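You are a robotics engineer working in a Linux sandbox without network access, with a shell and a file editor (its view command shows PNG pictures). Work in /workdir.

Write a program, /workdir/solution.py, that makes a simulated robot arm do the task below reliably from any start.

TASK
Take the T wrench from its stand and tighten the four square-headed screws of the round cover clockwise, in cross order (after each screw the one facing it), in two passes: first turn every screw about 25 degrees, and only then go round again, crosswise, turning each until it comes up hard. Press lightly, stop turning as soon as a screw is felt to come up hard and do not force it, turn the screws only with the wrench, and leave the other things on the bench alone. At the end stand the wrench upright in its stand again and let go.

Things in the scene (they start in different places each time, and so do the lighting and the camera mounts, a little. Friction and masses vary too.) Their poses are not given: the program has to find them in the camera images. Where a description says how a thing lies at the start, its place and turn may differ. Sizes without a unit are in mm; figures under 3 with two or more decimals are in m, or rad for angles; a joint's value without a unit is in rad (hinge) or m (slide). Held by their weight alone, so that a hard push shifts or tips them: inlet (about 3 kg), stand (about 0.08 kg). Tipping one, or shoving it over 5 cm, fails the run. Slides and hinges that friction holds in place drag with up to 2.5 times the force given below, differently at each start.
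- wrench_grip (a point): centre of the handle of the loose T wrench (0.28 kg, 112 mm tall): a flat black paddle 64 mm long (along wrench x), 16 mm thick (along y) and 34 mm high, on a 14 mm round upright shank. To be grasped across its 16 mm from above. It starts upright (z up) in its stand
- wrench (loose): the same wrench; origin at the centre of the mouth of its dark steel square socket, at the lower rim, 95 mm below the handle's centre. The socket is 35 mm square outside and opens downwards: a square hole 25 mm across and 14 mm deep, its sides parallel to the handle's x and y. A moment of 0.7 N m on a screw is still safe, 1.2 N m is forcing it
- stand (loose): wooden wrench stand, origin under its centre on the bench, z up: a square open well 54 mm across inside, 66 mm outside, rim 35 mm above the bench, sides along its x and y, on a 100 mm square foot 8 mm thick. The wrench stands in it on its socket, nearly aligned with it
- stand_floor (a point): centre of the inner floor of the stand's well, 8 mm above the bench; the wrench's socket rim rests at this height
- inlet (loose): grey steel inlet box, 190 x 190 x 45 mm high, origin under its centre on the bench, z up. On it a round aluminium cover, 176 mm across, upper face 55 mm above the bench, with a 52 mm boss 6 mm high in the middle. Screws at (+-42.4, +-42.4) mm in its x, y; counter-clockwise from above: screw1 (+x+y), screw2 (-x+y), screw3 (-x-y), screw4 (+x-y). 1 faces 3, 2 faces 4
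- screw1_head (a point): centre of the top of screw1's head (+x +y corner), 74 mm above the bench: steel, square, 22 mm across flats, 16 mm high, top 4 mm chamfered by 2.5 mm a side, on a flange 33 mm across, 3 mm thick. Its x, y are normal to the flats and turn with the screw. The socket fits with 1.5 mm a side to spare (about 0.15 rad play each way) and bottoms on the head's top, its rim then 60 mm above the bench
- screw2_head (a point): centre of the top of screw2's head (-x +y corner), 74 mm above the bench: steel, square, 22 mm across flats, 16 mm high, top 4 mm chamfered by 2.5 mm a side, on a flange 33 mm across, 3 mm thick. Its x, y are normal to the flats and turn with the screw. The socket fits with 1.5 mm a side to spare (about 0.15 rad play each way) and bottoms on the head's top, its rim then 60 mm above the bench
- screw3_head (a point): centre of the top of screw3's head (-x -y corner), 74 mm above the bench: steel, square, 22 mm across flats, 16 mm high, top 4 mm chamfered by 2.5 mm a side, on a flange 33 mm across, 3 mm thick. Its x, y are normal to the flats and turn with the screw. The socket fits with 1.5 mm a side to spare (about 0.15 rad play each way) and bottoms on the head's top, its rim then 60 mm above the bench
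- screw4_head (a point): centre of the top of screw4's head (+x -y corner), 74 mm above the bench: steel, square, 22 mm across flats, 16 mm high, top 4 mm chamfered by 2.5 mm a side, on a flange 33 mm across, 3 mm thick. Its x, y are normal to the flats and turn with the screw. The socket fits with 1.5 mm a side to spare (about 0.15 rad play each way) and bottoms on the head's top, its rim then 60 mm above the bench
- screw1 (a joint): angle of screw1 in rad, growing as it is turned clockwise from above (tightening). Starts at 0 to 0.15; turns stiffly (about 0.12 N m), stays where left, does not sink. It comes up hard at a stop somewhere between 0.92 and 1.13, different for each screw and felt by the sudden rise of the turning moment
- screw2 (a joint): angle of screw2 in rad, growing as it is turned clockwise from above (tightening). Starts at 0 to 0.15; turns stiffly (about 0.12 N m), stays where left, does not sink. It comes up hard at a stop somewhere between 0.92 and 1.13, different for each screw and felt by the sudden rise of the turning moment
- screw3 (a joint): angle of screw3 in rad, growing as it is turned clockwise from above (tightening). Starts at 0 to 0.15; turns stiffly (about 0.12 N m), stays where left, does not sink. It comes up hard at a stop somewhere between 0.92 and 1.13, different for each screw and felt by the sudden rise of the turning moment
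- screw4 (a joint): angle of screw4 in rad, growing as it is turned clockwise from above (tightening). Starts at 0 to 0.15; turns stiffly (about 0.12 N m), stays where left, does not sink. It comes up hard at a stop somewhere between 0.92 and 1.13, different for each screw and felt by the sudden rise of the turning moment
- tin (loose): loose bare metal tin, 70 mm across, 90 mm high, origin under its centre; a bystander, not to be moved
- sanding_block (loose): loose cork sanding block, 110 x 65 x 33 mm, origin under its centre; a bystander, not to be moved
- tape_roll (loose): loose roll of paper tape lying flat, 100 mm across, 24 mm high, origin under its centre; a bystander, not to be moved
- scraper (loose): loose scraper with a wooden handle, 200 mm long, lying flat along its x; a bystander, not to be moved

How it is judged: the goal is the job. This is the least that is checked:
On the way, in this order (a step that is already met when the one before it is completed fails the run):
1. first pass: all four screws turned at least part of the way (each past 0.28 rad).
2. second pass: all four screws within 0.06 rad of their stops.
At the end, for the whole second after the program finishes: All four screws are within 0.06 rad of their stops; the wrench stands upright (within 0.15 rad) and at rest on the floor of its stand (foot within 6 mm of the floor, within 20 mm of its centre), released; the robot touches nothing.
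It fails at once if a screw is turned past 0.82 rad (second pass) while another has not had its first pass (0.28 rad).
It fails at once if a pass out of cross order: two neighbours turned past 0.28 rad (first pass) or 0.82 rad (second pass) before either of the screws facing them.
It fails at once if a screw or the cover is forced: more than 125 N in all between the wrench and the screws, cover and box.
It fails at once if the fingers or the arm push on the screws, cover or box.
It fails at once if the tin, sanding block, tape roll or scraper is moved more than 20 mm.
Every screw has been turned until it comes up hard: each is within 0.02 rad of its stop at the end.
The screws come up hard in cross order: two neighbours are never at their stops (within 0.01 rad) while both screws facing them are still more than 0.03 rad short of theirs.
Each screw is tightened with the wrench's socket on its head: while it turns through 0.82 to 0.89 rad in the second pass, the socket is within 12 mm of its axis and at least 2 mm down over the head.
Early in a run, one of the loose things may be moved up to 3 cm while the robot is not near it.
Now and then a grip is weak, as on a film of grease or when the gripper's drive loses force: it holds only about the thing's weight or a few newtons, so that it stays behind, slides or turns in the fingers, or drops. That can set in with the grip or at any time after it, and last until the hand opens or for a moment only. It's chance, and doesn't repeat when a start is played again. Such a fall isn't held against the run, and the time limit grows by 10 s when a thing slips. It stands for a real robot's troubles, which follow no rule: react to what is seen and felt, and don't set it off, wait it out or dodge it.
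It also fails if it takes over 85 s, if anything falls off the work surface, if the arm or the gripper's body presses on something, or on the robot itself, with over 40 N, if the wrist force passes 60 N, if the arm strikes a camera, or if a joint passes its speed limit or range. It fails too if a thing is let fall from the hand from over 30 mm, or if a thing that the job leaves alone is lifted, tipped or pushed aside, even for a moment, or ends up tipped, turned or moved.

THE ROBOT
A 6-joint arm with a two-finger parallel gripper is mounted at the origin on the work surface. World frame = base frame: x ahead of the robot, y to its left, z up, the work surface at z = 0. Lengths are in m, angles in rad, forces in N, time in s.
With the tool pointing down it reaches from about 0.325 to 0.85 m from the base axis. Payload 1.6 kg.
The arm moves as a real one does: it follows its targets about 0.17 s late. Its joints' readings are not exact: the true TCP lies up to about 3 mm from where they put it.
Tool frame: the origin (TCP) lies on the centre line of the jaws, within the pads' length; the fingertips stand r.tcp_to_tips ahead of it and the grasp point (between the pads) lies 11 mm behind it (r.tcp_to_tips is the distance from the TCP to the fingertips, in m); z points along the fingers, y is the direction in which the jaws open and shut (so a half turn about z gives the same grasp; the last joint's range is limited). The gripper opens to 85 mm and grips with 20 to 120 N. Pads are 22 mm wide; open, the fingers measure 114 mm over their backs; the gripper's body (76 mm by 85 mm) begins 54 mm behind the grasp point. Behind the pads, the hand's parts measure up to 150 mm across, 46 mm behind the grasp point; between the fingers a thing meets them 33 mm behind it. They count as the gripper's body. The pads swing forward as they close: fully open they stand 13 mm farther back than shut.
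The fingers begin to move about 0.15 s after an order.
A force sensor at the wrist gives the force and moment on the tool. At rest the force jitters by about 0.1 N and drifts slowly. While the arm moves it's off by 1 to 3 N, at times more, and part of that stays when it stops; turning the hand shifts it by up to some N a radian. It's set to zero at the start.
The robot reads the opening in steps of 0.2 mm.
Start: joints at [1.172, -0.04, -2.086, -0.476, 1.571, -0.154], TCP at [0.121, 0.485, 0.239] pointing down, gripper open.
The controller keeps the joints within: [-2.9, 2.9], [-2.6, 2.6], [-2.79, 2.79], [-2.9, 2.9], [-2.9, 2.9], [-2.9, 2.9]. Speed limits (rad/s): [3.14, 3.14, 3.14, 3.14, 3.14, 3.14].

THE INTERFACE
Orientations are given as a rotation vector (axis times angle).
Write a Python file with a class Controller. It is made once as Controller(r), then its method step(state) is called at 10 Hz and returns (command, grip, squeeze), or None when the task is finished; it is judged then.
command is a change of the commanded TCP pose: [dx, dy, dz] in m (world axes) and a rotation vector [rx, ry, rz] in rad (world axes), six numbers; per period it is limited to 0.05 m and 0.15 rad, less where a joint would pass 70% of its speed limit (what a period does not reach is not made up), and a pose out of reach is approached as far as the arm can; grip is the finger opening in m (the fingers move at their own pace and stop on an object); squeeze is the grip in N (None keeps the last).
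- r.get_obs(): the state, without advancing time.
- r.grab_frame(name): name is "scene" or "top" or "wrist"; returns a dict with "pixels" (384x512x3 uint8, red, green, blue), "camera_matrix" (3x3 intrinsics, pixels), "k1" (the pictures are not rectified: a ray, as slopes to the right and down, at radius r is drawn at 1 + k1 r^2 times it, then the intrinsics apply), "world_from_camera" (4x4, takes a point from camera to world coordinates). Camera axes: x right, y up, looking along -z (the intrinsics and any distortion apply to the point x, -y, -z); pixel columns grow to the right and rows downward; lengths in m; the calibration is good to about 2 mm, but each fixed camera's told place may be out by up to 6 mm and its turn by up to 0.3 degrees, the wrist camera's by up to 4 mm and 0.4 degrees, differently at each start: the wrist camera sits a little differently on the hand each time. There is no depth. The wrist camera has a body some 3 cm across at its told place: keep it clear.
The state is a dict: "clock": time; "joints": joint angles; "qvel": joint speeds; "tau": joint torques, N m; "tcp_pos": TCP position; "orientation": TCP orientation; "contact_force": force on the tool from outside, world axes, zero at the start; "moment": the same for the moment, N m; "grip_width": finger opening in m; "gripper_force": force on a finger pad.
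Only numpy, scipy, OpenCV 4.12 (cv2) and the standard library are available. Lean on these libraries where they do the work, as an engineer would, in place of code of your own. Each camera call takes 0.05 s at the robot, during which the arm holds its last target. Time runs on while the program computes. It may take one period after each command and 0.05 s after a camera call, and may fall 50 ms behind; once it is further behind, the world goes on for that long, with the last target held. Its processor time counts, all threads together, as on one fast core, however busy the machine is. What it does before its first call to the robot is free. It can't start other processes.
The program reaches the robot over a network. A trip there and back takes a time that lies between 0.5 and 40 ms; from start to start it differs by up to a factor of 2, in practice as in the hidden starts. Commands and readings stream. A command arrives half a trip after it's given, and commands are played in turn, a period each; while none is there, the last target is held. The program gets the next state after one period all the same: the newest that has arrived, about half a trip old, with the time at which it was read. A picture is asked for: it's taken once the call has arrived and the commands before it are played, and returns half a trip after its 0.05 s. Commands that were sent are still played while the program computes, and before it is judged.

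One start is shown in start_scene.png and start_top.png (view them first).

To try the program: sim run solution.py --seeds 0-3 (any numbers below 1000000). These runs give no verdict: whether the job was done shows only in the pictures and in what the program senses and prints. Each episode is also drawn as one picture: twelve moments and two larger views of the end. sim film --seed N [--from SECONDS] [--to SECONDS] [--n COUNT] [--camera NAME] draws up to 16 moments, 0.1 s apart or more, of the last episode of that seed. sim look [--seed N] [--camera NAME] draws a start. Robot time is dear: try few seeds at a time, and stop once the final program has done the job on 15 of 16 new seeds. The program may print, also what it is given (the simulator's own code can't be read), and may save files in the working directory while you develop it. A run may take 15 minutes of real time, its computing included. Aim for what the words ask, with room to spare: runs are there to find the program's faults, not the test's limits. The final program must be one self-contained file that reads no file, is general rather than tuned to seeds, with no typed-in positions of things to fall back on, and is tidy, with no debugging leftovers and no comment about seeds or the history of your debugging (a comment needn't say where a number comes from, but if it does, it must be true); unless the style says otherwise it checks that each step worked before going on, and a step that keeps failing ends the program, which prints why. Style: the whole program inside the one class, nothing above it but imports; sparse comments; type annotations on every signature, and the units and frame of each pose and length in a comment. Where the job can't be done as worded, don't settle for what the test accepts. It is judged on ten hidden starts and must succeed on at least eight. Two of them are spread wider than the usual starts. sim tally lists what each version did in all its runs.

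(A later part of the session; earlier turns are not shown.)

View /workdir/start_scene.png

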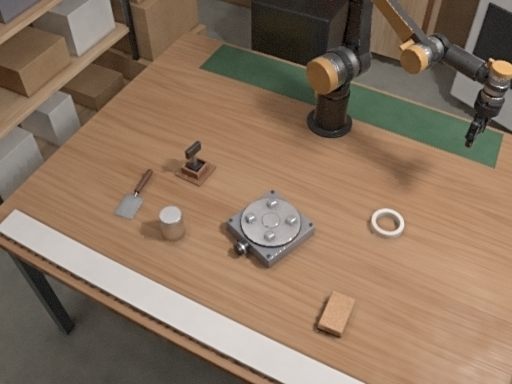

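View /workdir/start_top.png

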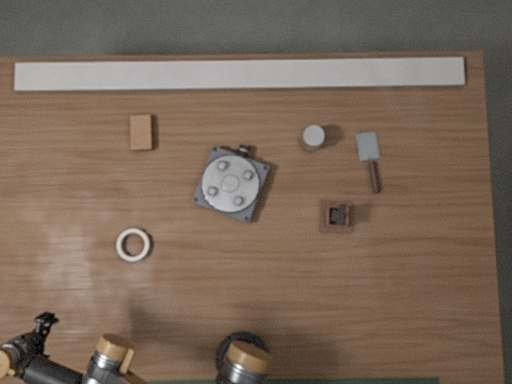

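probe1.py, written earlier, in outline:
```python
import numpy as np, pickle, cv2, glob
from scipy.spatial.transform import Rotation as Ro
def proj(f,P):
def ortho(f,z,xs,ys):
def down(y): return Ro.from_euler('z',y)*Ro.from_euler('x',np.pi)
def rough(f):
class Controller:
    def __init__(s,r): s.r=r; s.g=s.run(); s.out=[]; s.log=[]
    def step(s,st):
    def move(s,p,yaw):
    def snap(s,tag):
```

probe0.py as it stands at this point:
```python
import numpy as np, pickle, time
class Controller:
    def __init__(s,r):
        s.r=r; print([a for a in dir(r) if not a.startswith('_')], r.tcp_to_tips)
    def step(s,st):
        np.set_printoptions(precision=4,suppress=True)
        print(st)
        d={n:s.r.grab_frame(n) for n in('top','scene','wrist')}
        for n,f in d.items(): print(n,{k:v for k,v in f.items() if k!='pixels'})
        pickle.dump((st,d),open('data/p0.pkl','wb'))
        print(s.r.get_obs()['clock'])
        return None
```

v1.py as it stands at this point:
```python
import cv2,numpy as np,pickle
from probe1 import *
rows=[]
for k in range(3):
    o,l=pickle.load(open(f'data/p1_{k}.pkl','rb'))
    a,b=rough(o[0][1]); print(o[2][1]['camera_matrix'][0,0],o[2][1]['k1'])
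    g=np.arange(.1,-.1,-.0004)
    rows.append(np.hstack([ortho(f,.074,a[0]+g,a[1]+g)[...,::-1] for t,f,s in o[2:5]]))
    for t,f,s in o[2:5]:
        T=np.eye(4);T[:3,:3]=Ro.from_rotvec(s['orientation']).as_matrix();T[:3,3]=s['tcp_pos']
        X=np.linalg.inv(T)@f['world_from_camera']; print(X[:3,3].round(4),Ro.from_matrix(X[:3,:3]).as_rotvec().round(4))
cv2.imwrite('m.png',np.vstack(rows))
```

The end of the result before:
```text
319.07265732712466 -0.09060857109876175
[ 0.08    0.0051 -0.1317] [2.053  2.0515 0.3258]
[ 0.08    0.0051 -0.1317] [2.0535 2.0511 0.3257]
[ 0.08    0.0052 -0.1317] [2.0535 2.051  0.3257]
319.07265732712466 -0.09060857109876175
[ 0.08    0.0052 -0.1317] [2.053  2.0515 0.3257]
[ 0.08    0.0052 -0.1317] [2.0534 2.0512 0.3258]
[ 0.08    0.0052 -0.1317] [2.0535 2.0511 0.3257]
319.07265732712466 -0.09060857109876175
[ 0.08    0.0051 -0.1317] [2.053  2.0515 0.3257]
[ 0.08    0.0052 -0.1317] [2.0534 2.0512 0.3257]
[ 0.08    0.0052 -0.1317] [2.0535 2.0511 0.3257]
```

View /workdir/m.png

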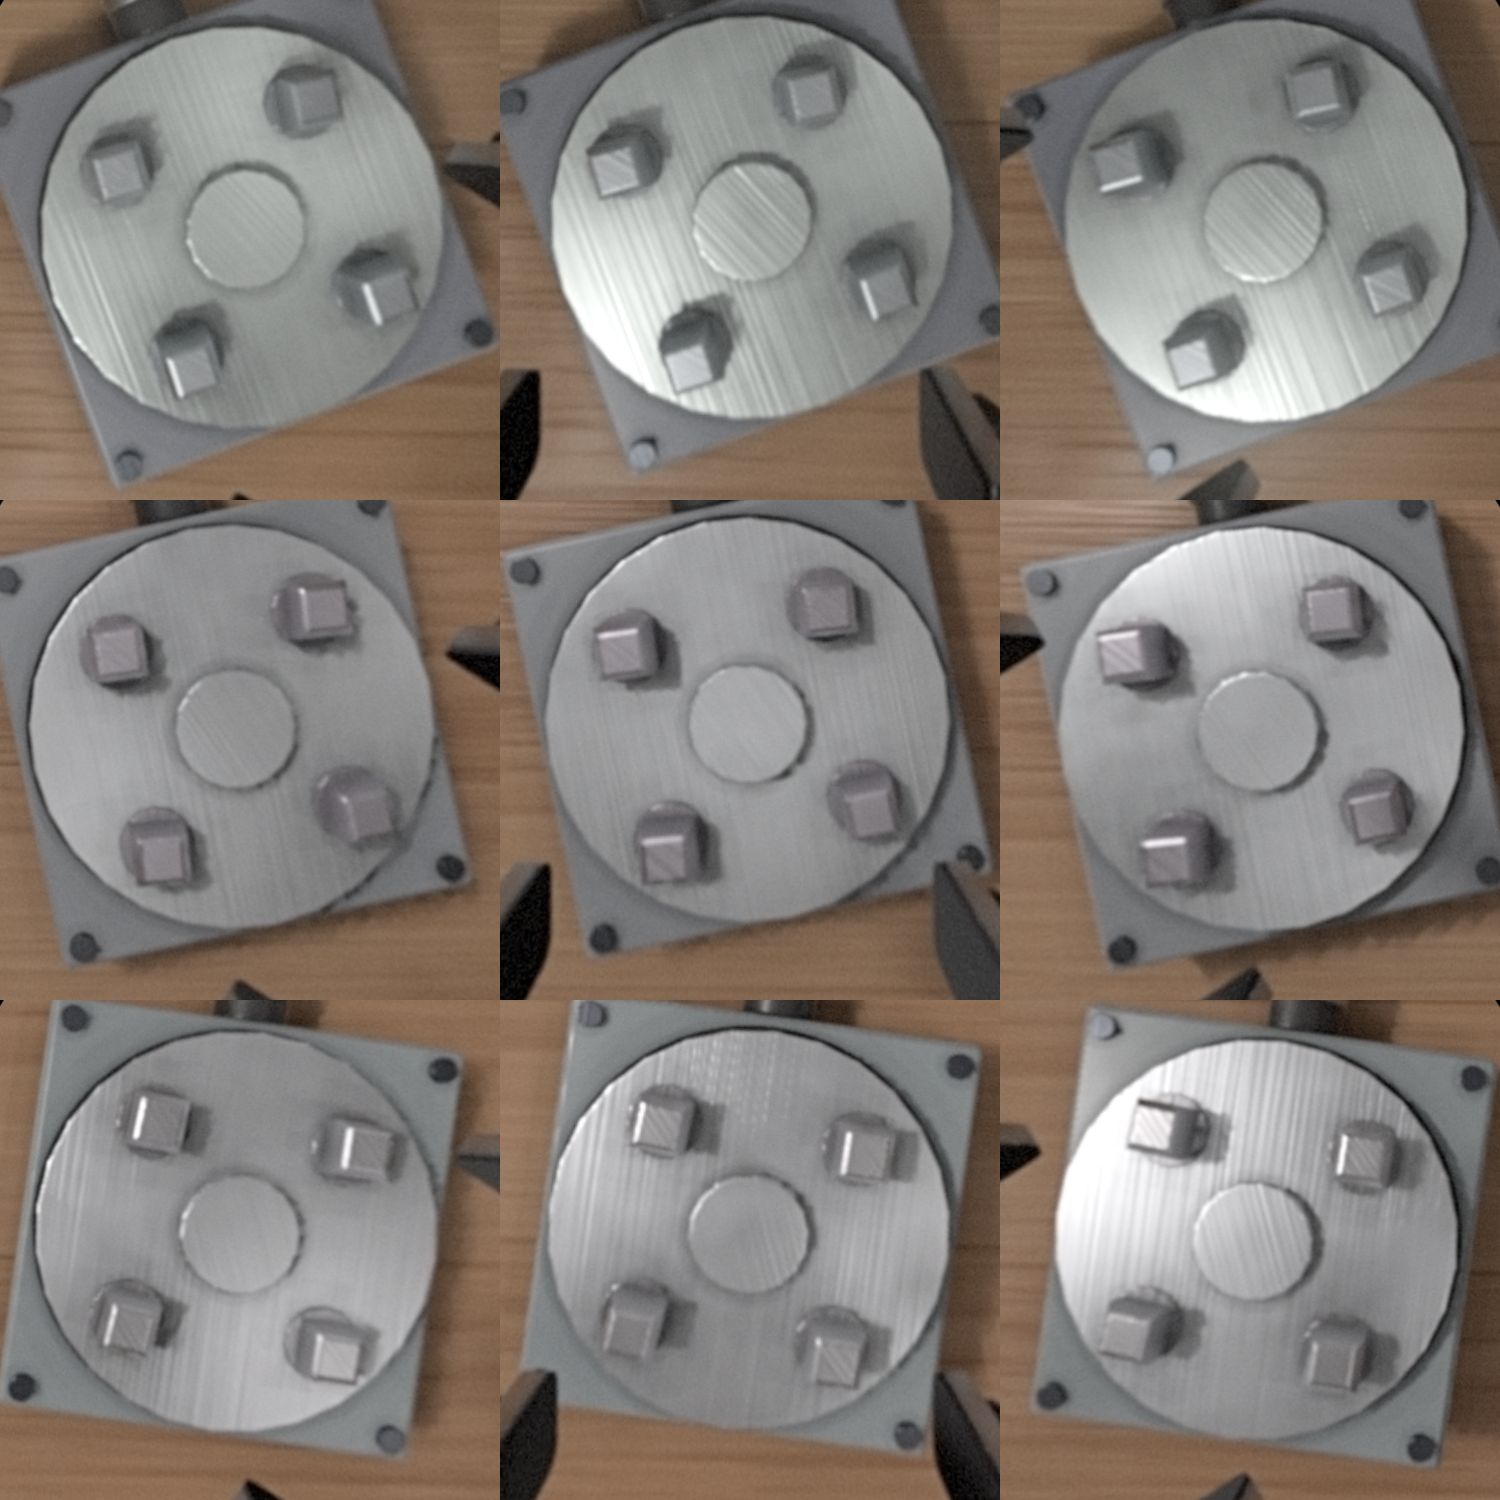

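```bash
cd /workdir; cat > vis.py <<'E'
import cv2
import numpy as np
from scipy.optimize import least_squares
from scipy.spatial.transform import Rotation


class Controller:
    HEAD_TOP = 0.074
    SCREWS = 0.0424 * np.array([[1, 1], [-1, 1], [-1, -1], [1, -1]])
    PADDLE = np.array([0.032, 0.008, 0.017])
    GRIP_Z = 0.103
    mount = np.zeros(6)

    def prepare(self, frame):
        rgb = cv2.GaussianBlur(frame["pixels"].astype(np.float32), (0, 0), 0.7)
        grey = rgb @ np.full(3, 1 / 3, np.float32)
        frame["grey"] = grey
        frame["tint"] = (rgb[..., 0] - rgb[..., 2]) / (grey + 8)
        frame["warm"] = rgb[..., 0] - rgb[..., 2]
        return frame

    def project(self, frame, points, mount=None):
        pose, k = frame["world_from_camera"], frame["camera_matrix"]
        rot, eye = pose[:3, :3], pose[:3, 3]
        if mount is not None:
            rot, eye = rot @ cv2.Rodrigues(mount[3:])[0], eye + rot @ mount[:3]
        c = (points - eye) @ rot
        ray = c[..., :2] / c[..., 2:] * [-1, 1]
        ray = ray * (1 + frame["k1"] * np.minimum((ray ** 2).sum(-1, keepdims=True), 1.5))
        return ray * [k[0, 0], k[1, 1]] + k[:2, 2]

    def sample(self, image, uv):
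        uv = uv.astype(np.float32)
        return cv2.remap(image, uv, None, cv2.INTER_LINEAR, borderMode=cv2.BORDER_REPLICATE)

    def place(self, points, pose):
        c, s = np.cos(pose[2]), np.sin(pose[2])
        return points @ np.array([[c, s, 0], [-s, c, 0], [0, 0, 1]]) + [pose[0], pose[1], 0]

    def square(self, half, z, n):
        t = np.linspace(-0.85, 0.85, n) * half
        side = np.c_[np.full(n, half), t, np.full(n, z), np.ones(n), np.zeros((n, 2))]
        return np.vstack([self.place(side.reshape(-1, 3), (0, 0, i * np.pi / 2)).reshape(-1, 6) for i in range(4)])
E
cat > t1.py <<'E'
import pickle,time,numpy as np,cv2
from vis import *
from probe1 import rough
np.set_printoptions(precision=4,suppress=True,linewidth=150)
c=Controller()
def circle(r,z,n):
    a=np.arange(n)*2*np.pi/n
    return np.c_[r*np.cos(a),r*np.sin(a),np.full(n,z),np.cos(a),np.sin(a),0*a]
def edges(f,m,pose,mount,ch,sign,w):
    P=c.place(m[:,:3],pose); N=c.place(m[:,3:],(0,0,pose[2])); Tn=np.cross([0,0,1],N)
    uv=c.project(f,P,mount); t=c.project(f,P+1e-3*Tn,mount)-uv; n=np.c_[-t[:,1],t[:,0]]; n/=np.linalg.norm(n,axis=1)[:,None]
    n*=np.sign((n*(c.project(f,P+1e-3*N,mount)-uv)).sum(1))[:,None]
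    s=np.arange(-w,w+.1,.5); pr=c.sample(f[ch],uv[:,None]+n[:,None]*s[None,:,None])
    g=(pr[:,2:]-pr[:,:-2])*sign; i=g[:,1:-1].argmax(1)+1; k=np.arange(len(i))
    a,b,d=g[k,i-1],g[k,i],g[k,i+1]; off=s[i+1]+.5*np.clip(.5*(a-d)/np.minimum(a-2*b+d,-1e-6),-1,1)
    u,v=uv.T
    ok=(b>.3*np.median(b))&(u>5)&(u<506)&(v>5)&(v<335)&~((v>240)&(abs(u-254)>70))
    return m[ok,:3],(uv+n*off[:,None])[ok],n[ok]
for k in range(3):
    o,l=pickle.load(open(f'data/p1_{k}.pkl','rb'))
    a,b=rough(o[0][1]); fs=[c.prepare(f) for t,f,s in o[2:5]]
    for name,parts in (('both',[0,1]),):
      for use in ([0,1,2],[0,2],[0,1],[1,2]):
        t0=time.time()
        x=np.r_[a,[.33,.2,-.1][k],np.zeros(6),0,0]
        for w in (14,8,4,3):
            E=[]
            for i in use:
                f=fs[i]
                for j in parts:
                    m,ch,sg=[(c.square(.095,.045,20),'tint',1),(circle(.088,.055,90),'grey',-1)][j]
                    E.append((f,j,*edges(f,m,x[:3],x[3:9],ch,sg,w)))
            def res(x): return np.concatenate([((c.project(f,c.place(P,x[:3]),x[3:9])-uv)*n).sum(1)+x[9+j] for f,j,P,uv,n in E]+[x[3:9]/[.003,.003,.004,.003,.003,.003],x[9:]/.3])
            r=least_squares(res,x,loss='soft_l1',f_scale=.4,x_scale='jac',max_nfev=6); x=r.x
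        print(k,use,x[:3],x[3:6]*1e3,np.degrees(x[6:9]),x[9:],np.median(abs(r.fun)).round(2),round(time.time()-t0,2))
        if len(use)==3:
            ims=[]
            for f in fs:
                im=cv2.resize(f['pixels'][...,::-1],None,fx=4,fy=4,interpolation=cv2.INTER_CUBIC)
                pts=[c.square(.095,.045,20)[:,:3],circle(.088,.055,90)[:,:3]]+[c.place(c.square(.0085,.074,4)[:,:3],(*s,-.075)) for s in c.SCREWS]
                for u in c.project(f,c.place(np.vstack(pts),x[:3]),x[3:9]): cv2.circle(im,tuple(np.round(u*4+1.5).astype(int).tolist()),2,(0,0,255),-1)
                ims.append(im[200:1200,520:1500])
            cv2.imwrite(f'm{k}.png',np.hstack(ims[::2]))
            # head angles
            ang=np.arange(-.4,.55,.01)
            for s in c.SCREWS:
                sc=np.zeros((3,len(ang)))
                for q,f in enumerate(fs):
                  for h,z in((.0085,.074),(.011,.070)):
                    m=c.square(h,z,9)
                    for i,an in enumerate(ang):
                        P=c.place(c.place(m[:,:3],(*s,-an)),x[:3]); N=c.place(m[:,3:],(0,0,x[2]-an))
                        d=np.arange(-3,4)*.0004
                        pr=c.sample(f['grey'],c.project(f,P[:,None]+N[:,None]*d[None,:,None],x[3:9])).reshape(4,9,-1).mean(1)
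                        sc[q,i]+=(np.diff(pr,axis=1)**2).sum()
                print('   ',ang[sc.argmax(1)],ang[(sc/sc.mean(1)[:,None]).sum(0).argmax()].round(2))
E
python3 t1.py
```

View /workdir/m1.png

```text
0 [0, 1, 2] [0.5263 0.0084 0.3602] [2.3009 0.3917 2.879 ] [-0.0079 -0.0229 -0.0022] [ 0.0366 -0.2742] 0.32 0.1
    [0.08 0.09 0.09] 0.09
    [0.02 0.05 0.05] 0.05
    [0.01 0.01 0.02] 0.01
    [0.15 0.14 0.14] 0.14
0 [0, 2] [0.5262 0.0084 0.3608] [2.3308 0.248  2.953 ] [ 0.0188 -0.0197 -0.0077] [ 0.0755 -0.2297] 0.3 0.07
0 [0, 1] [0.5262 0.0083 0.3603] [2.3135 0.5917 2.7778] [-0.0526 -0.0189 -0.0011] [ 0.0518 -0.3404] 0.28 0.07
0 [1, 2] [0.5263 0.0083 0.3605] [2.2402 0.2575 3.0393] [ 0.023  -0.0328 -0.0066] [ 0.0492 -0.2126] 0.36 0.06
1 [0, 1, 2] [ 0.5597 -0.047   0.2104] [-0.4308 -1.4231  1.2925] [ 0.0587 -0.042  -0.0137] [ 0.1128 -0.3707] 0.29 0.07
    [0.06 0.06 0.06] 0.06
    [0.1  0.11 0.09] 0.1
    [-0.03  0.01 -0.01] -0.01
    [0.11 0.1  0.12] 0.11
1 [0, 2] [ 0.5597 -0.0469  0.2113] [-1.6027 -1.218   1.2937] [ 0.0211 -0.276  -0.0283] [ 0.1248 -0.3573] 0.31 0.05
1 [0, 1] [ 0.5596 -0.047   0.2144] [-0.0349 -1.9607  1.4072] [0.149  0.0261 0.2192] [ 0.0899 -0.3587] 0.27 0.04
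1 [1, 2] [ 0.5597 -0.047   0.2107] [-0.1869 -1.0865  1.2306] [ 0.0052  0.0018 -0.0001] [ 0.1079 -0.3376] 0.31 0.05
2 [0, 1, 2] [ 0.6054  0.0138 -0.1406] [-1.2358  0.7361  3.844 ] [0.0562 0.0735 0.0121] [ 0.0702 -0.3829] 0.31 0.07
    [0.06 0.05 0.06] 0.06
    [0.08 0.07 0.09] 0.08
    [-0.01  0.05  0.03] 0.03
    [0.02 0.   0.01] 0.01
2 [0, 2] [ 0.6054  0.0138 -0.1404] [-1.4918  0.225   3.9073] [0.1585 0.0252 0.0031] [ 0.0906 -0.382 ] 0.37 0.05
2 [0, 1] [ 0.6055  0.0137 -0.1412] [0.2667 0.7635 3.9367] [0.0521 0.3573 0.0245] [ 0.1085 -0.3545] 0.27 0.05
2 [1, 2] [ 0.6054  0.0138 -0.1406] [-1.695   1.1297  3.8291] [-0.0178 -0.0151 -0.01  ] [ 0.0625 -0.3233] 0.28 0.05
```

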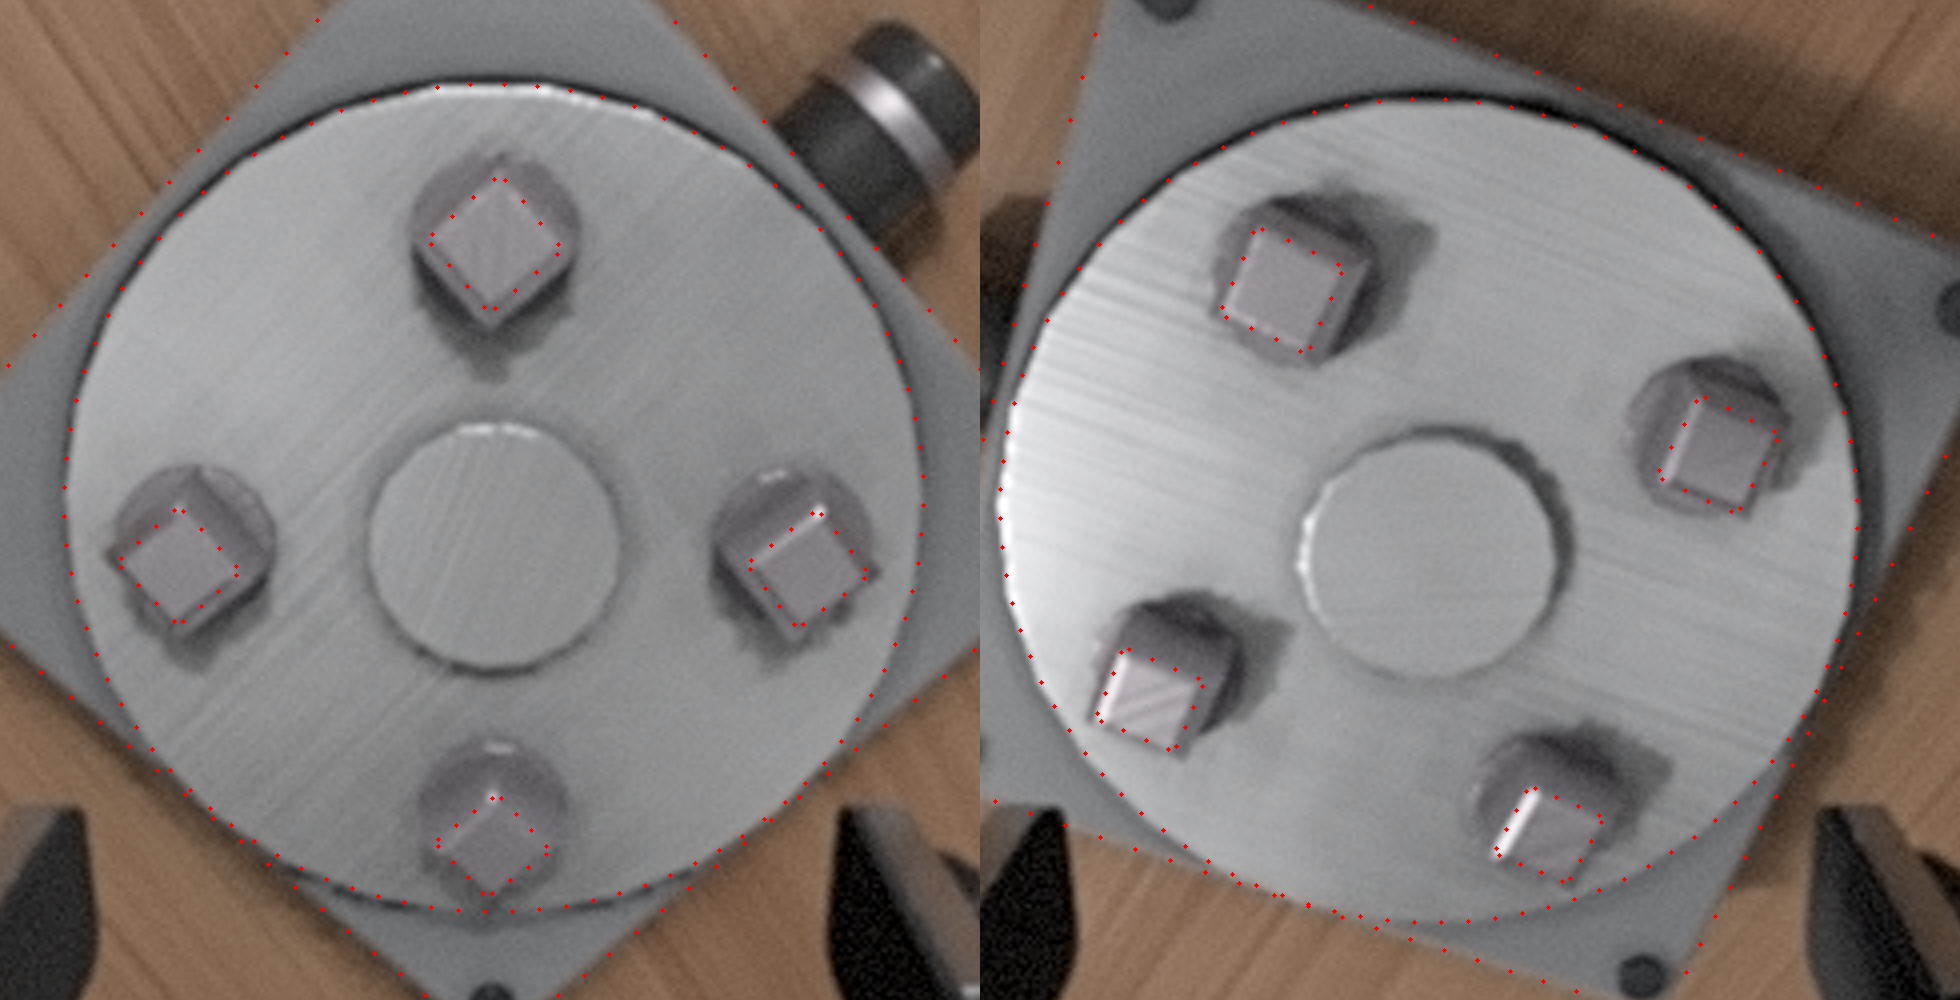

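```bash
cd /workdir; cat > probe0.py <<'E'
import pickle, os
class Controller:
    def __init__(s,r): s.r=r
    def step(s,st):
        d={n:s.r.grab_frame(n) for n in('top','scene')}
        pickle.dump(d,open('data/s_%s.pkl'%os.urandom(3).hex(),'wb'))
E
sim run probe0.py --seeds 4-13 | grep -c ran
cat > t2.py <<'E'
import pickle,time,glob,numpy as np,cv2
from vis import *
c=Controller()
D=[pickle.load(open(f,'rb')) for f in sorted(glob.glob('data/s_*'))]
for k in range(3):
    o,l=pickle.load(open(f'data/p1_{k}.pkl','rb')); D.append({'top':o[0][1],'scene':o[1][1]})
xs=np.arange(.15,.87,.004);ys=np.arange(-.7,.7,.004)
G=np.stack(np.meshgrid(xs,ys,indexing='ij'),-1)
def ortho(f,im,z): return c.sample(im,c.project(f,np.dstack([G,np.full(G.shape[:2],z)])))
out=[]
for d in D:
    t0=time.time()
    top,sc=c.prepare(d['top']),c.prepare(d['scene'])
    t=ortho(top,top['tint'],.05); wood=np.median(t)
    g=np.clip(2-3*t/wood,0,1).astype(np.float32)
    a=np.arange(-42,43)*.004; r=np.hypot(*np.meshgrid(a,a))
    ring=(r>.135)&(r<.165)
    s=cv2.filter2D(g,-1,(r<.09)/(r<.09).sum()-ring/ring.sum()); inl=G.reshape(-1,2)[s.argmax()]; q=s.max()
    S=1
    for f,z in ((top,.03),(top,.11),(sc,.105)):
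        t=ortho(f,f['tint'],z); v=ortho(f,f['grey'],z)
        b=np.clip(2-2.5*t/np.median(t),0,1)*np.clip(3-3*v/np.median(v),0,1)
        b=cv2.GaussianBlur(b,(0,0),3)-cv2.blur(b,(35,35))
        S=S*np.maximum(b,0)
    S=np.cbrt(S); S[np.linalg.norm(G-inl,axis=-1)<.135]=0; S[np.linalg.norm(G,axis=-1)<.3]=0
    im=ortho(top,top['pixels'],.03)[...,::-1].copy(); L=[]
    for i in range(2):
        j=np.unravel_index(S.argmax(),S.shape); L.append((G[j].round(3),S[j].round(2))); cv2.circle(im,(int(j[1]),int(j[0])),12,(0,255*(1-i),255*i),1); S[np.linalg.norm(G-G[j],axis=-1)<.06]=0
    print(round(wood,2),inl.round(3),q.round(2),L,round(time.time()-t0,3)); out.append(im[::-1,::-1])
out+= [out[0]*0]*3
cv2.imwrite('m.png',np.vstack([np.hstack(out[i*4:i*4+4]) for i in range(4)]))
E
python3 t2.py
```

View /workdir/m.png

```text
10
0.4 [0.598 0.096] 1.0 [(array([ 0.55, -0.3 ]), np.float32(0.39)), (array([0.33 , 0.344]), np.float32(0.09))] 0.104
0.38 [0.474 0.04 ] 1.0 [(array([ 0.546, -0.404]), np.float32(0.33)), (array([0.318, 0.36 ]), np.float32(0.03))] 0.104
0.37 [ 0.55  -0.008] 1.0 [(array([ 0.61, -0.28]), np.float32(0.29)), (array([0.406, 0.312]), np.float32(0.06))] 0.076
0.36 [0.622 0.1  ] 1.0 [(array([ 0.51 , -0.264]), np.float32(0.44)), (array([0.394, 0.332]), np.float32(0.02))] 0.079
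0.36 [0.53  0.052] 1.0 [(array([ 0.414, -0.376]), np.float32(0.37)), (array([ 0.838, -0.688]), np.float32(0.02))] 0.09
0.38 [0.622 0.02 ] 1.0 [(array([ 0.402, -0.26 ]), np.float32(0.22)), (array([0.434, 0.316]), np.float32(0.02))] 0.096
0.38 [0.418 0.216] 0.98 [(array([ 0.534, -0.224]), np.float32(0.35)), (array([0.386, 0.428]), np.float32(0.03))] 0.099
0.39 [ 0.63  -0.072] 1.0 [(array([ 0.526, -0.304]), np.float32(0.32)), (array([ 0.83 , -0.212]), np.float32(0.09))] 0.091
0.35 [ 0.478 -0.036] 1.0 [(array([ 0.418, -0.312]), np.float32(0.37)), (array([0.358, 0.32 ]), np.float32(0.04))] 0.097
0.37 [0.47 0.14] 1.0 [(array([ 0.402, -0.204]), np.float32(0.49)), (array([0.354, 0.332]), np.float32(0.01))] 0.104
0.38 [0.522 0.016] 1.0 [(array([ 0.578, -0.38 ]), np.float32(0.49)), (array([0.342, 0.372]), np.float32(0.05))] 0.098
0.36 [ 0.554 -0.048] 1.0 [(array([ 0.482, -0.32 ]), np.float32(0.61)), (array([ 0.714, -0.24 ]), np.float32(0.01))] 0.097
0.39 [0.606 0.012] 1.0 [(array([ 0.49 , -0.236]), np.float32(0.56)), (array([ 0.85 , -0.692]), np.float32(0.04))] 0.098
```

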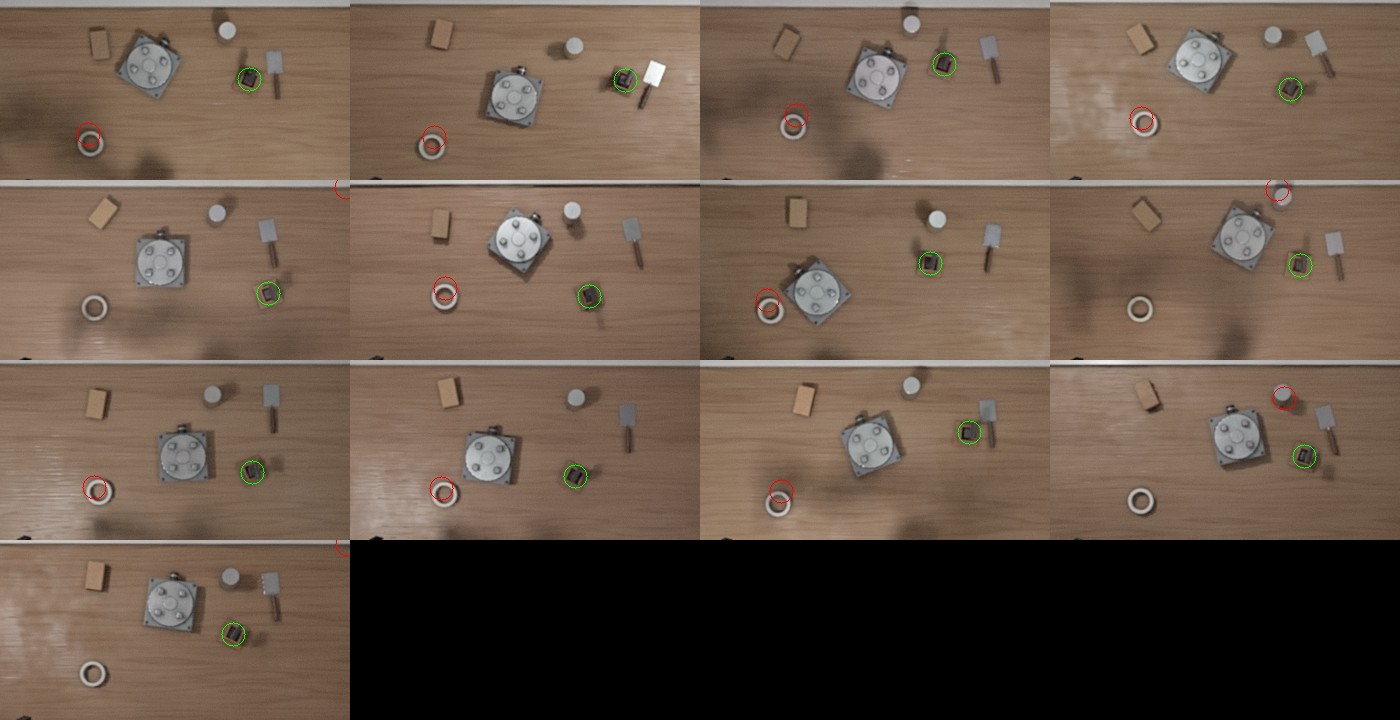

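```bash
cd /workdir; cat > base.py <<'E'
from collections.abc import Callable, Generator
from typing import Any

import cv2
import numpy as np
from scipy.optimize import least_squares
from scipy.spatial.transform import Rotation


class Controller:
    HEAD_TOP = 0.074
    SCREWS = 0.0424 * np.array([[1, 1, 0], [-1, 1, 0], [-1, -1, 0], [1, -1, 0]])
    PADDLE = np.array([0.032, 0.008, 0.017])
    FLOOR = 0.008
    SHANK = 0.095
    GRASP = 0.011

    def __init__(self, r):
        self.r = r
        self.mount = np.zeros(6)
        self.grip, self.squeeze = 0.085, 60.0
        self.script = self.run()

    def step(self, state):
        self.state = state
        try:
            return next(self.script, None)
        except RuntimeError as error:
            print(f"Stopped: {error}")
            return None

    # ---- geometry
    def wrap(self, angle, period, near=0.0):
        return near + (angle - near + period / 2) % period - period / 2

    def place(self, points, pose):
        c, s = np.cos(pose[2]), np.sin(pose[2])
        return points @ np.array([[c, s, 0], [-s, c, 0], [0, 0, 1]]) + [pose[0], pose[1], 0]

    def ring(self, corners, count):
        a, b = corners[:, None], np.roll(corners, -1, 0)[:, None]
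        return self.segments(a, b, count)

    def segments(self, a, b, count):
        t = 0.08 + 0.84 * (np.arange(count)[:, None] + 0.5) / count
        points = a + (b - a) * t
        return np.stack([points, points + 0.01 * (b - a)], -2).reshape(-1, 2, 3)

    def square(self, half, z, count):
        return self.ring(np.array([[1, 1, 0], [-1, 1, 0], [-1, -1, 0], [1, -1, 0]]) * half + [0, 0, z], count)

    def circle(self, radius, z, count):
        a = np.arange(count)[:, None] * 2 * np.pi / count + [0, 0.01]
        return np.stack([radius * np.cos(a), radius * np.sin(a), np.full_like(a, z)], -1)

    def silhouette(self, half, centre, eye):
        parts = []
        for axis in range(3):
            i, j = (axis + 1) % 3, (axis + 2) % 3
            for si in (-1, 1):
                for sj in (-1, 1):
                    if (si * (eye - centre)[i] > half[i]) != (sj * (eye - centre)[j] > half[j]):
                        a = np.ones(3)
                        a[i], a[j] = si, sj
                        b = a.copy()
                        b[axis] = -1
                        parts.append(self.segments(centre + a * half, centre + b * half, 8 + int(half[axis] / 0.003)))
        return np.vstack(parts)

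    # ---- vision
    def photo(self, name):
        return self.prepare(self.r.grab_frame(name), name)

    def prepare(self, frame, name):
        rgb = cv2.GaussianBlur(frame["pixels"].astype(np.float32), (0, 0), 0.7)
        grey = rgb @ np.full(3, 1 / 3, np.float32)
        return dict(frame, name=name, grey=grey, red=rgb[..., 0].copy(), tint=(rgb[..., 0] - rgb[..., 2]) / (grey + 8))

    def camera(self, frame, mount=None):
        rot, eye = frame["world_from_camera"][:3, :3], frame["world_from_camera"][:3, 3]
        if frame["name"] != "wrist":
            return rot, eye
        mount = self.mount if mount is None else mount
        return rot @ cv2.Rodrigues(mount[3:])[0], eye + rot @ mount[:3]

    def project(self, frame, points, mount=None):
        rot, eye = self.camera(frame, mount)
        k = frame["camera_matrix"]
        c = (points - eye) @ rot
        ray = c[..., :2] / c[..., 2:] * [-1, 1]
        ray = ray * (1 + frame["k1"] * np.minimum((ray ** 2).sum(-1, keepdims=True), 1.5))
        return ray * [k[0, 0], k[1, 1]] + k[:2, 2]

    def sample(self, image, pixels):
        return cv2.remap(image, pixels.astype(np.float32), None, cv2.INTER_LINEAR, borderMode=cv2.BORDER_REPLICATE)

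    def grid(self, centre, half, cell):
        n = round(half / cell)
        a = np.arange(-n, n + 1) * cell
        return np.stack(np.meshgrid(centre[0] + a, centre[1] + a), -1)

    def plan_view(self, frame, grid, z, *channels):
        pixels = self.project(frame, np.dstack([grid, np.full(grid.shape[:2], z)]))
        return [self.sample(frame[c], pixels) for c in channels]

    def survey(self):
        top, scene = self.photo("top"), self.photo("scene")
        grid = self.grid(np.array([0.5, 0.0]), 0.65, 0.005)[:, 60:205]
        tint, = self.plan_view(top, grid, 0.05, "tint")
        radius = np.linalg.norm(self.grid(np.zeros(2), 0.165, 0.005), axis=-1)
        disc, band = radius < 0.09, (radius > 0.135) & (radius < 0.165)
        score = cv2.filter2D(np.clip(2 - 3 * tint / np.median(tint), 0, 1), -1, disc / disc.sum() - band / band.sum())
        inlet = grid.reshape(-1, 2)[score.argmax()]
        score = (np.linalg.norm(grid - inlet, axis=-1) > 0.135) * (np.linalg.norm(grid, axis=-1) > 0.28)
        for frame, z in ((top, 0.03), (top, 0.11), (scene, 0.105)):
            tint, grey = self.plan_view(frame, grid, z, "tint", "grey")
            black = np.clip(2 - 2.5 * tint / np.median(tint), 0, 1) * np.clip(3 - 3 * grey / np.median(grey), 0, 1)
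            score = score * np.maximum(cv2.GaussianBlur(black, (0, 0), 2.4) - cv2.blur(black, (29, 29)), 0)
        return inlet, grid.reshape(-1, 2)[score.argmax()]

    def match(self, image, grid, half, yaws):
        cell = grid[0, 1, 0] - grid[0, 0, 0]
        patch = self.grid(np.zeros(2), np.hypot(*half) + 0.008, cell)
        best, pose, n = -np.inf, np.zeros(3), len(patch) // 2
        for yaw in yaws:
            c, s = np.cos(yaw), np.sin(yaw)
            out = (np.abs(patch @ [[c, -s], [s, c]]) - half).max(-1)
            inner, outer = (out < 0) & (out > -0.008), (out > 0) & (out < 0.008)
            kernel = (inner / inner.sum() - 0.7 * outer / outer.sum()).astype(np.float32)
            _, score, _, (j, i) = cv2.minMaxLoc(cv2.matchTemplate(image, kernel, cv2.TM_CCORR))
            if score > best:
                best, pose = score, np.r_[grid[i + n, j + n], yaw]
        return pose

    def trace(self, frame, model, pose, mount, channel, sign, reach):
        pixels = self.project(frame, self.place(model, pose), mount)
        at, along = pixels[:, 0], pixels[:, 1] - pixels[:, 0]
        normal = along[:, ::-1] * [1, -1] / np.linalg.norm(along, axis=1, keepdims=True)
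        normal *= np.sign((normal * (at - at.mean(0))).sum(1, keepdims=True))
        offsets = np.arange(-reach - 1, reach + 1.1, 0.5)
        profile = self.sample(frame[channel], at[:, None] + normal[:, None] * offsets[:, None])
        slope = sign * (profile[:, 2:] - profile[:, :-2])
        peak = slope[:, 1:-1].argmax(1) + 1
        a, b, c = (slope[np.arange(len(peak)), peak + k] for k in (-1, 0, 1))
        shift = offsets[peak + 1] + 0.25 * np.clip((a - c) / np.minimum(a - 2 * b + c, -1e-6), -2, 2)
        u, v = at.T
        good = (b > 0.3 * np.median(b)) & (u > 5) & (u < 506) & (v > 5) & (v < 240 + 95 * (np.abs(u - 255) < 70))
        return model[good, 0], (at + normal * shift[:, None])[good], normal[good]

    def fit(self, frames, outlines, pose, calibrate=False):
        x = np.r_[pose, 0.0, 0.0, self.mount if calibrate else []]
        spread = np.r_[0.3, 0.3, np.full(6, 0.003)][:len(x) - 3]

        def misfit(x):
            mount = x[5:] if calibrate else self.mount
            gaps = [((self.project(f, self.place(p, x), mount) - at) * n).sum(1) + x[3 + k] for f, k, p, at, n in edges]
            return np.concatenate(gaps + [x[3:] / spread])

        for reach in (9, 5, 3):
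            edges = [(f, k, *self.trace(f, model, x, x[5:] if calibrate else self.mount, channel, sign, reach))
                     for f in frames for k, (model, channel, sign) in enumerate(outlines(f, x))]
            result = least_squares(misfit, x, loss="soft_l1", f_scale=0.4, x_scale="jac", max_nfev=6)
            x = result.x
        if calibrate:
            self.mount = x[5:]
        self.dbg = (x, len(result.fun))
        return x[:3], float(np.mean(np.abs(result.fun) < 1.0))

    def inlet_outlines(self, frame, pose):
        return [(self.square(0.095, 0.045, 20), "tint", 1), (self.circle(0.088, 0.055, 90), "grey", -1)]

    def paddle_outlines(self, frame, pose, z):
        eye = self.place(self.camera(frame)[1] - [pose[0], pose[1], 0], (0, 0, -pose[2]))
        return [(self.silhouette(self.PADDLE, np.array([0, 0, z]), eye), "red", 1)]

    def spot_inlet(self, frame, near):
        grid = self.grid(near, 0.195, 0.003)
        tint, = self.plan_view(frame, grid, 0.045, "tint")
        return self.match(0.2 - np.clip(tint, 0, 0.3), grid, np.full(2, 0.095), np.arange(0, np.pi / 2, 0.06))

    def spot_paddle(self, frame, near, z):
        grid = self.grid(near, 0.09, 0.002)
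        red, tint = self.plan_view(frame, grid, z + 0.01, "red", "tint")
        black = np.clip(3 - 3.5 * red / np.median(red), 0, 1) * np.clip(2.5 - 8 * tint, 0, 1)
        return self.match(black, grid, self.PADDLE[:2], np.arange(0, np.pi, 0.08))

    def head_angles(self, frames):
        angles = np.arange(-0.05, 0.205, 0.01)
        lines = np.array([[self.square(half + 0.0004 * k, z, 9)[:, 0] for k in range(-3, 4)]
                          for half, z in ((0.0085, 0.074), (0.011, 0.070))])
        found = []
        for screw in self.SCREWS:
            points = self.place(np.array([self.place(lines, (*screw[:2], -a)) for a in angles]), self.inlet)
            score = 0
            for frame in frames:
                grey = self.sample(frame["grey"], self.project(frame, points.reshape(-1, 36, 3)))
                sharp = (np.diff(grey.reshape(len(angles), 2, 7, 4, 9).mean(-1), axis=2) ** 2).sum((1, 2, 3))
                score = score + sharp / sharp.mean()
            found.append(angles[score.argmax()])
        return np.clip(found, 0.01, 0.14)

    # ---- motion
    def send(self, pos, yaw):
        command = np.r_[pos - self.pos, 0, 0, yaw - self.yaw]
        self.pos, self.yaw = np.array(pos), yaw
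        return command, self.grip, self.squeeze

    def wait(self, periods):
        for _ in range(periods):
            yield self.send(self.pos, self.yaw)

    def move(self, pos, yaw, speed=0.4, settle=3):
        start, start_yaw = self.pos, self.yaw
        distance = np.linalg.norm(pos - start)
        periods = int(np.ceil(10 * max(1.5 * distance / speed, 1.5 * abs(yaw - start_yaw) / 1.4, np.sqrt(6 * distance / 1.5), 0.1)))
        for t in np.arange(1, periods + 1) / periods:
            t = t * t * (3 - 2 * t)
            yield self.send(start + (pos - start) * t, start_yaw + (yaw - start_yaw) * t)
        yield from self.wait(settle)
E
cat > probe2_tail.py <<'E'

    def run(self):
        self.pos = self.state["tcp_pos"].copy()
        x = Rotation.from_rotvec(self.state["orientation"]).apply([1, 0, 0]); self.yaw = np.arctan2(x[1], x[0])
        a, b = self.survey()
        frames = []
        for yaw in (1.1, -0.3):
            yield from self.move(np.r_[a, 0.17], yaw)
            frames.append(self.photo("wrist"))
        self.inlet, q = self.fit(frames, self.inlet_outlines, self.spot_inlet(frames[-1], a), True)
        ang = self.head_angles(frames)
        print(self.state['clock'], self.inlet, q, self.mount, ang)
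        yield from self.move(np.r_[b, 0.19], self.yaw)
        f = self.photo("wrist"); z = .103
        w, q = self.fit([f], lambda f, p: self.paddle_outlines(f, p, z), self.spot_paddle(f, b, z)); print(w, q, self.dbg)
        w[2] = self.wrap(w[2], np.pi)
        yield from self.move(np.r_[w[:2], 0.15], w[2])
        f2 = self.photo("wrist")
        print(self.fit([f2], lambda f, p: self.paddle_outlines(f, p, z), w), self.dbg)
        w, q = self.fit([f, f2], lambda f, p: self.paddle_outlines(f, p, z), w); print(w, q, self.dbg)
        self.pos += self.state['tcp_pos'] - self.pos
        self.grip = .045
        yield from self.move(np.r_[w[:2], 0.092], w[2], .15)
        self.tag('grip'); self.grip = 0
        yield from self.wait(10)
        self.photo("wrist"); self.tag('lift')
        yield from self.move(np.r_[w[:2], 0.195], w[2], .25)
        self.photo("wrist")
        for k in (0, 2, 1, 3)[:4]:
            xy = self.place(self.SCREWS[k], self.inlet)[:2]
            yaw = self.wrap(self.inlet[2] - ang[k], np.pi / 2, .4)
            self.tag('go')
            yield from self.move(np.r_[xy, self.pos[2]], yaw, settle=0)
            yield from self.move(np.r_[xy, .084 + .080], yaw)
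            self.photo("wrist"); self.tag('down')
            f0 = self.state['contact_force'].copy()
            while self.pos[2] > .084 + .054 and self.state['contact_force'][2] - f0[2] < 4:
                yield self.send(self.pos - [0, 0, .001], self.yaw)
            yield from self.wait(3)
            self.tag('up'); yield from self.move(self.pos + [0, 0, .004], yaw)
            self.photo("wrist"); self.tag('turn')
            m0 = self.state['moment'][2]
            for i in range(10): yield self.send(self.pos, self.yaw - .058)
            yield from self.wait(3)
            self.tag('back')
            yield from self.move(self.pos, self.yaw + .15)
            self.tag('out')
            yield from self.move(np.r_[xy, .084 + .084], self.yaw, .1, 0)
            ang[k] += .43
        for k in (0, 2):
            xy = self.place(self.SCREWS[k], self.inlet)[:2]
            yaw = self.wrap(self.inlet[2] - ang[k], np.pi / 2, .4); y0 = yaw + ang[k]; print('y0', y0)
            self.tag('go')
            yield from self.move(np.r_[xy, self.pos[2]], yaw)
            self.photo("wrist"); self.tag('down')
            f0 = self.state['contact_force'].copy()
            while self.pos[2] > .084 + .064 and self.state['contact_force'][2] - f0[2] < 4:
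                yield self.send(self.pos - [0, 0, .0015], self.yaw)
            yield from self.wait(3)
            self.tag('turn'); m0 = self.state['moment'][2]
            while y0 - self.yaw < 1.4 and self.state['moment'][2] - m0 < .3:
                yield self.send(self.pos, self.yaw - (.04 if y0 - self.yaw < .95 else .01))
            self.tag('stop'); yield from self.wait(5)
            self.tag('back')
            yield from self.move(self.pos, self.yaw + .17)
            self.tag('out')
            yield from self.move(np.r_[xy, .084 + .084], self.yaw, .1, 0)
        yield from self.move(np.r_[xy, 0.195], self.yaw, settle=0)
        yield from self.move(np.r_[w[:2] - .07 * np.array([np.cos(w[2]), np.sin(w[2])]), 0.195], w[2]); self.photo("wrist")
        yield from self.move(np.r_[w[:2], 0.14], w[2]); self.photo("wrist")
        yield from self.move(np.r_[w[:2], 0.093], w[2], .1)
        self.grip = .05; yield from self.wait(6)
        yield from self.move(np.r_[w[:2], 0.17], w[2]); self.photo("wrist")
E
cat > devwrap.py <<'E'

import pickle, os, traceback
np.set_printoptions(precision=4, suppress=True, linewidth=160)
Base = Controller
class Controller(Base):
    def __init__(s, r):
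        s.LOG = []; s.FR = []; s.TAG = ''
        super().__init__(r)
    def tag(s, t): s.TAG = t
    def photo(s, name):
        f = super().photo(name)
        s.FR.append((s.state['clock'], name, {k: f[k] for k in ('pixels', 'camera_matrix', 'k1', 'world_from_camera')}, s.state, s.mount.copy()))
        return f
    def step(s, st):
        try: out = super().step(st)
        except Exception:
            print(traceback.format_exc()); out = None
        g = s.script; names = []
        while g is not None and getattr(g, 'gi_frame', None) is not None:
            names.append(g.gi_code.co_name); g = g.gi_yieldfrom
        s.LOG.append((st, s.pos.copy(), s.yaw, s.TAG or '/'.join(names[1:]), s.grip))
        if out is None or st['clock'] > 84 and len(s.LOG) % 10 == 0:
            if not hasattr(s, 'NAME'): s.NAME = 'data/r_%s.pkl' % os.urandom(2).hex(); print('LOG', s.NAME)
            pickle.dump((s.LOG, s.FR), open(s.NAME, 'wb'))
        return out
E
cat > show.py <<'E'
import pickle,sys,numpy as np,cv2
from scipy.spatial.transform import Rotation as Ro
L,F=pickle.load(open(f'data/r_{sys.argv[1]}.pkl','rb'))
if sys.argv[2]=='f':
    idx=[int(a) for a in sys.argv[3:]] or [i for i in range(len(F)) if F[i][1]=='wrist'][:20]
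    ims=[cv2.putText(F[i][2]['pixels'][...,::-1].copy(),'%d t=%.1f'%(i,F[i][0]),(5,20),0,.6,(0,255,255),2) for i in idx]
    n=4 if len(ims)>9 else 3
    ims+=[ims[0]*0]*(-len(ims)%n)
    cv2.imwrite('m.png',np.vstack([np.hstack(ims[i:i+n]) for i in range(0,len(ims),n)]))
else:
  for st,p,y,tag,g in L:
    if float(sys.argv[2])<=st['clock']<=float(sys.argv[3]):
        x=Ro.from_rotvec(st['orientation']).apply([1,0,0]); a=np.arctan2(x[1],x[0]); c,s=np.cos(a),np.sin(a); R=np.array([[c,s,0],[-s,c,0],[0,0,1]])
        print('%5.2f'%st['clock'],'cz%6.1f cy%6.3f|'%(p[2]*1e3,y),'%6.1f %6.1f %6.1f'%tuple(st['tcp_pos']*1e3),'%6.3f|'%a,'F%5.1f %5.1f %5.1f'%tuple(R@st['contact_force']),'M%6.3f %6.3f %6.3f'%tuple(R@st['moment']),'w%4.1f g%3.0f'%(st['grip_width']*1e3,st['gripper_force']),tag)
E
cat base.py probe2_tail.py devwrap.py > dev.py; sim run dev.py --seeds 1
```

```text
seed 1: ran (61.1 s)
  peaks (forces smoothed over 0.04 s; joint_speed as a share of its limit): {'wrist_N': 16.59, 'joint_speed': 0.5}
  printed:
    4.7583 [0.5262 0.0083 0.3598] 0.9584664536741214 [ 0.0024  0.0006  0.0026 -0.0011 -0.0002  0.    ] [0.09 0.04 0.02 0.14]
    [ 0.5796 -0.3817 -0.0045] 0.5466666666666666 (array([ 0.5796, -0.3817, -0.0045,  1.3216,  0.    ]), 75)
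    (array([ 0.5826, -0.3867, -0.1225]), 0.5172413793103449) (array([ 0.5826, -0.3867, -0.1225,  0.2   ,  0.    ]), 58)
    [ 0.58   -0.3821  0.0209] 0.3741496598639456 (array([ 0.58  , -0.3821,  0.0209,  1.3176,  0.    ]), 147)
    y0 0.35977922067067747
    y0 0.3597792206706775
    LOG data/r_8f73.pkl
seed 1 drawn, picture: /workdir/pics/film_15_1.png
1 run
```

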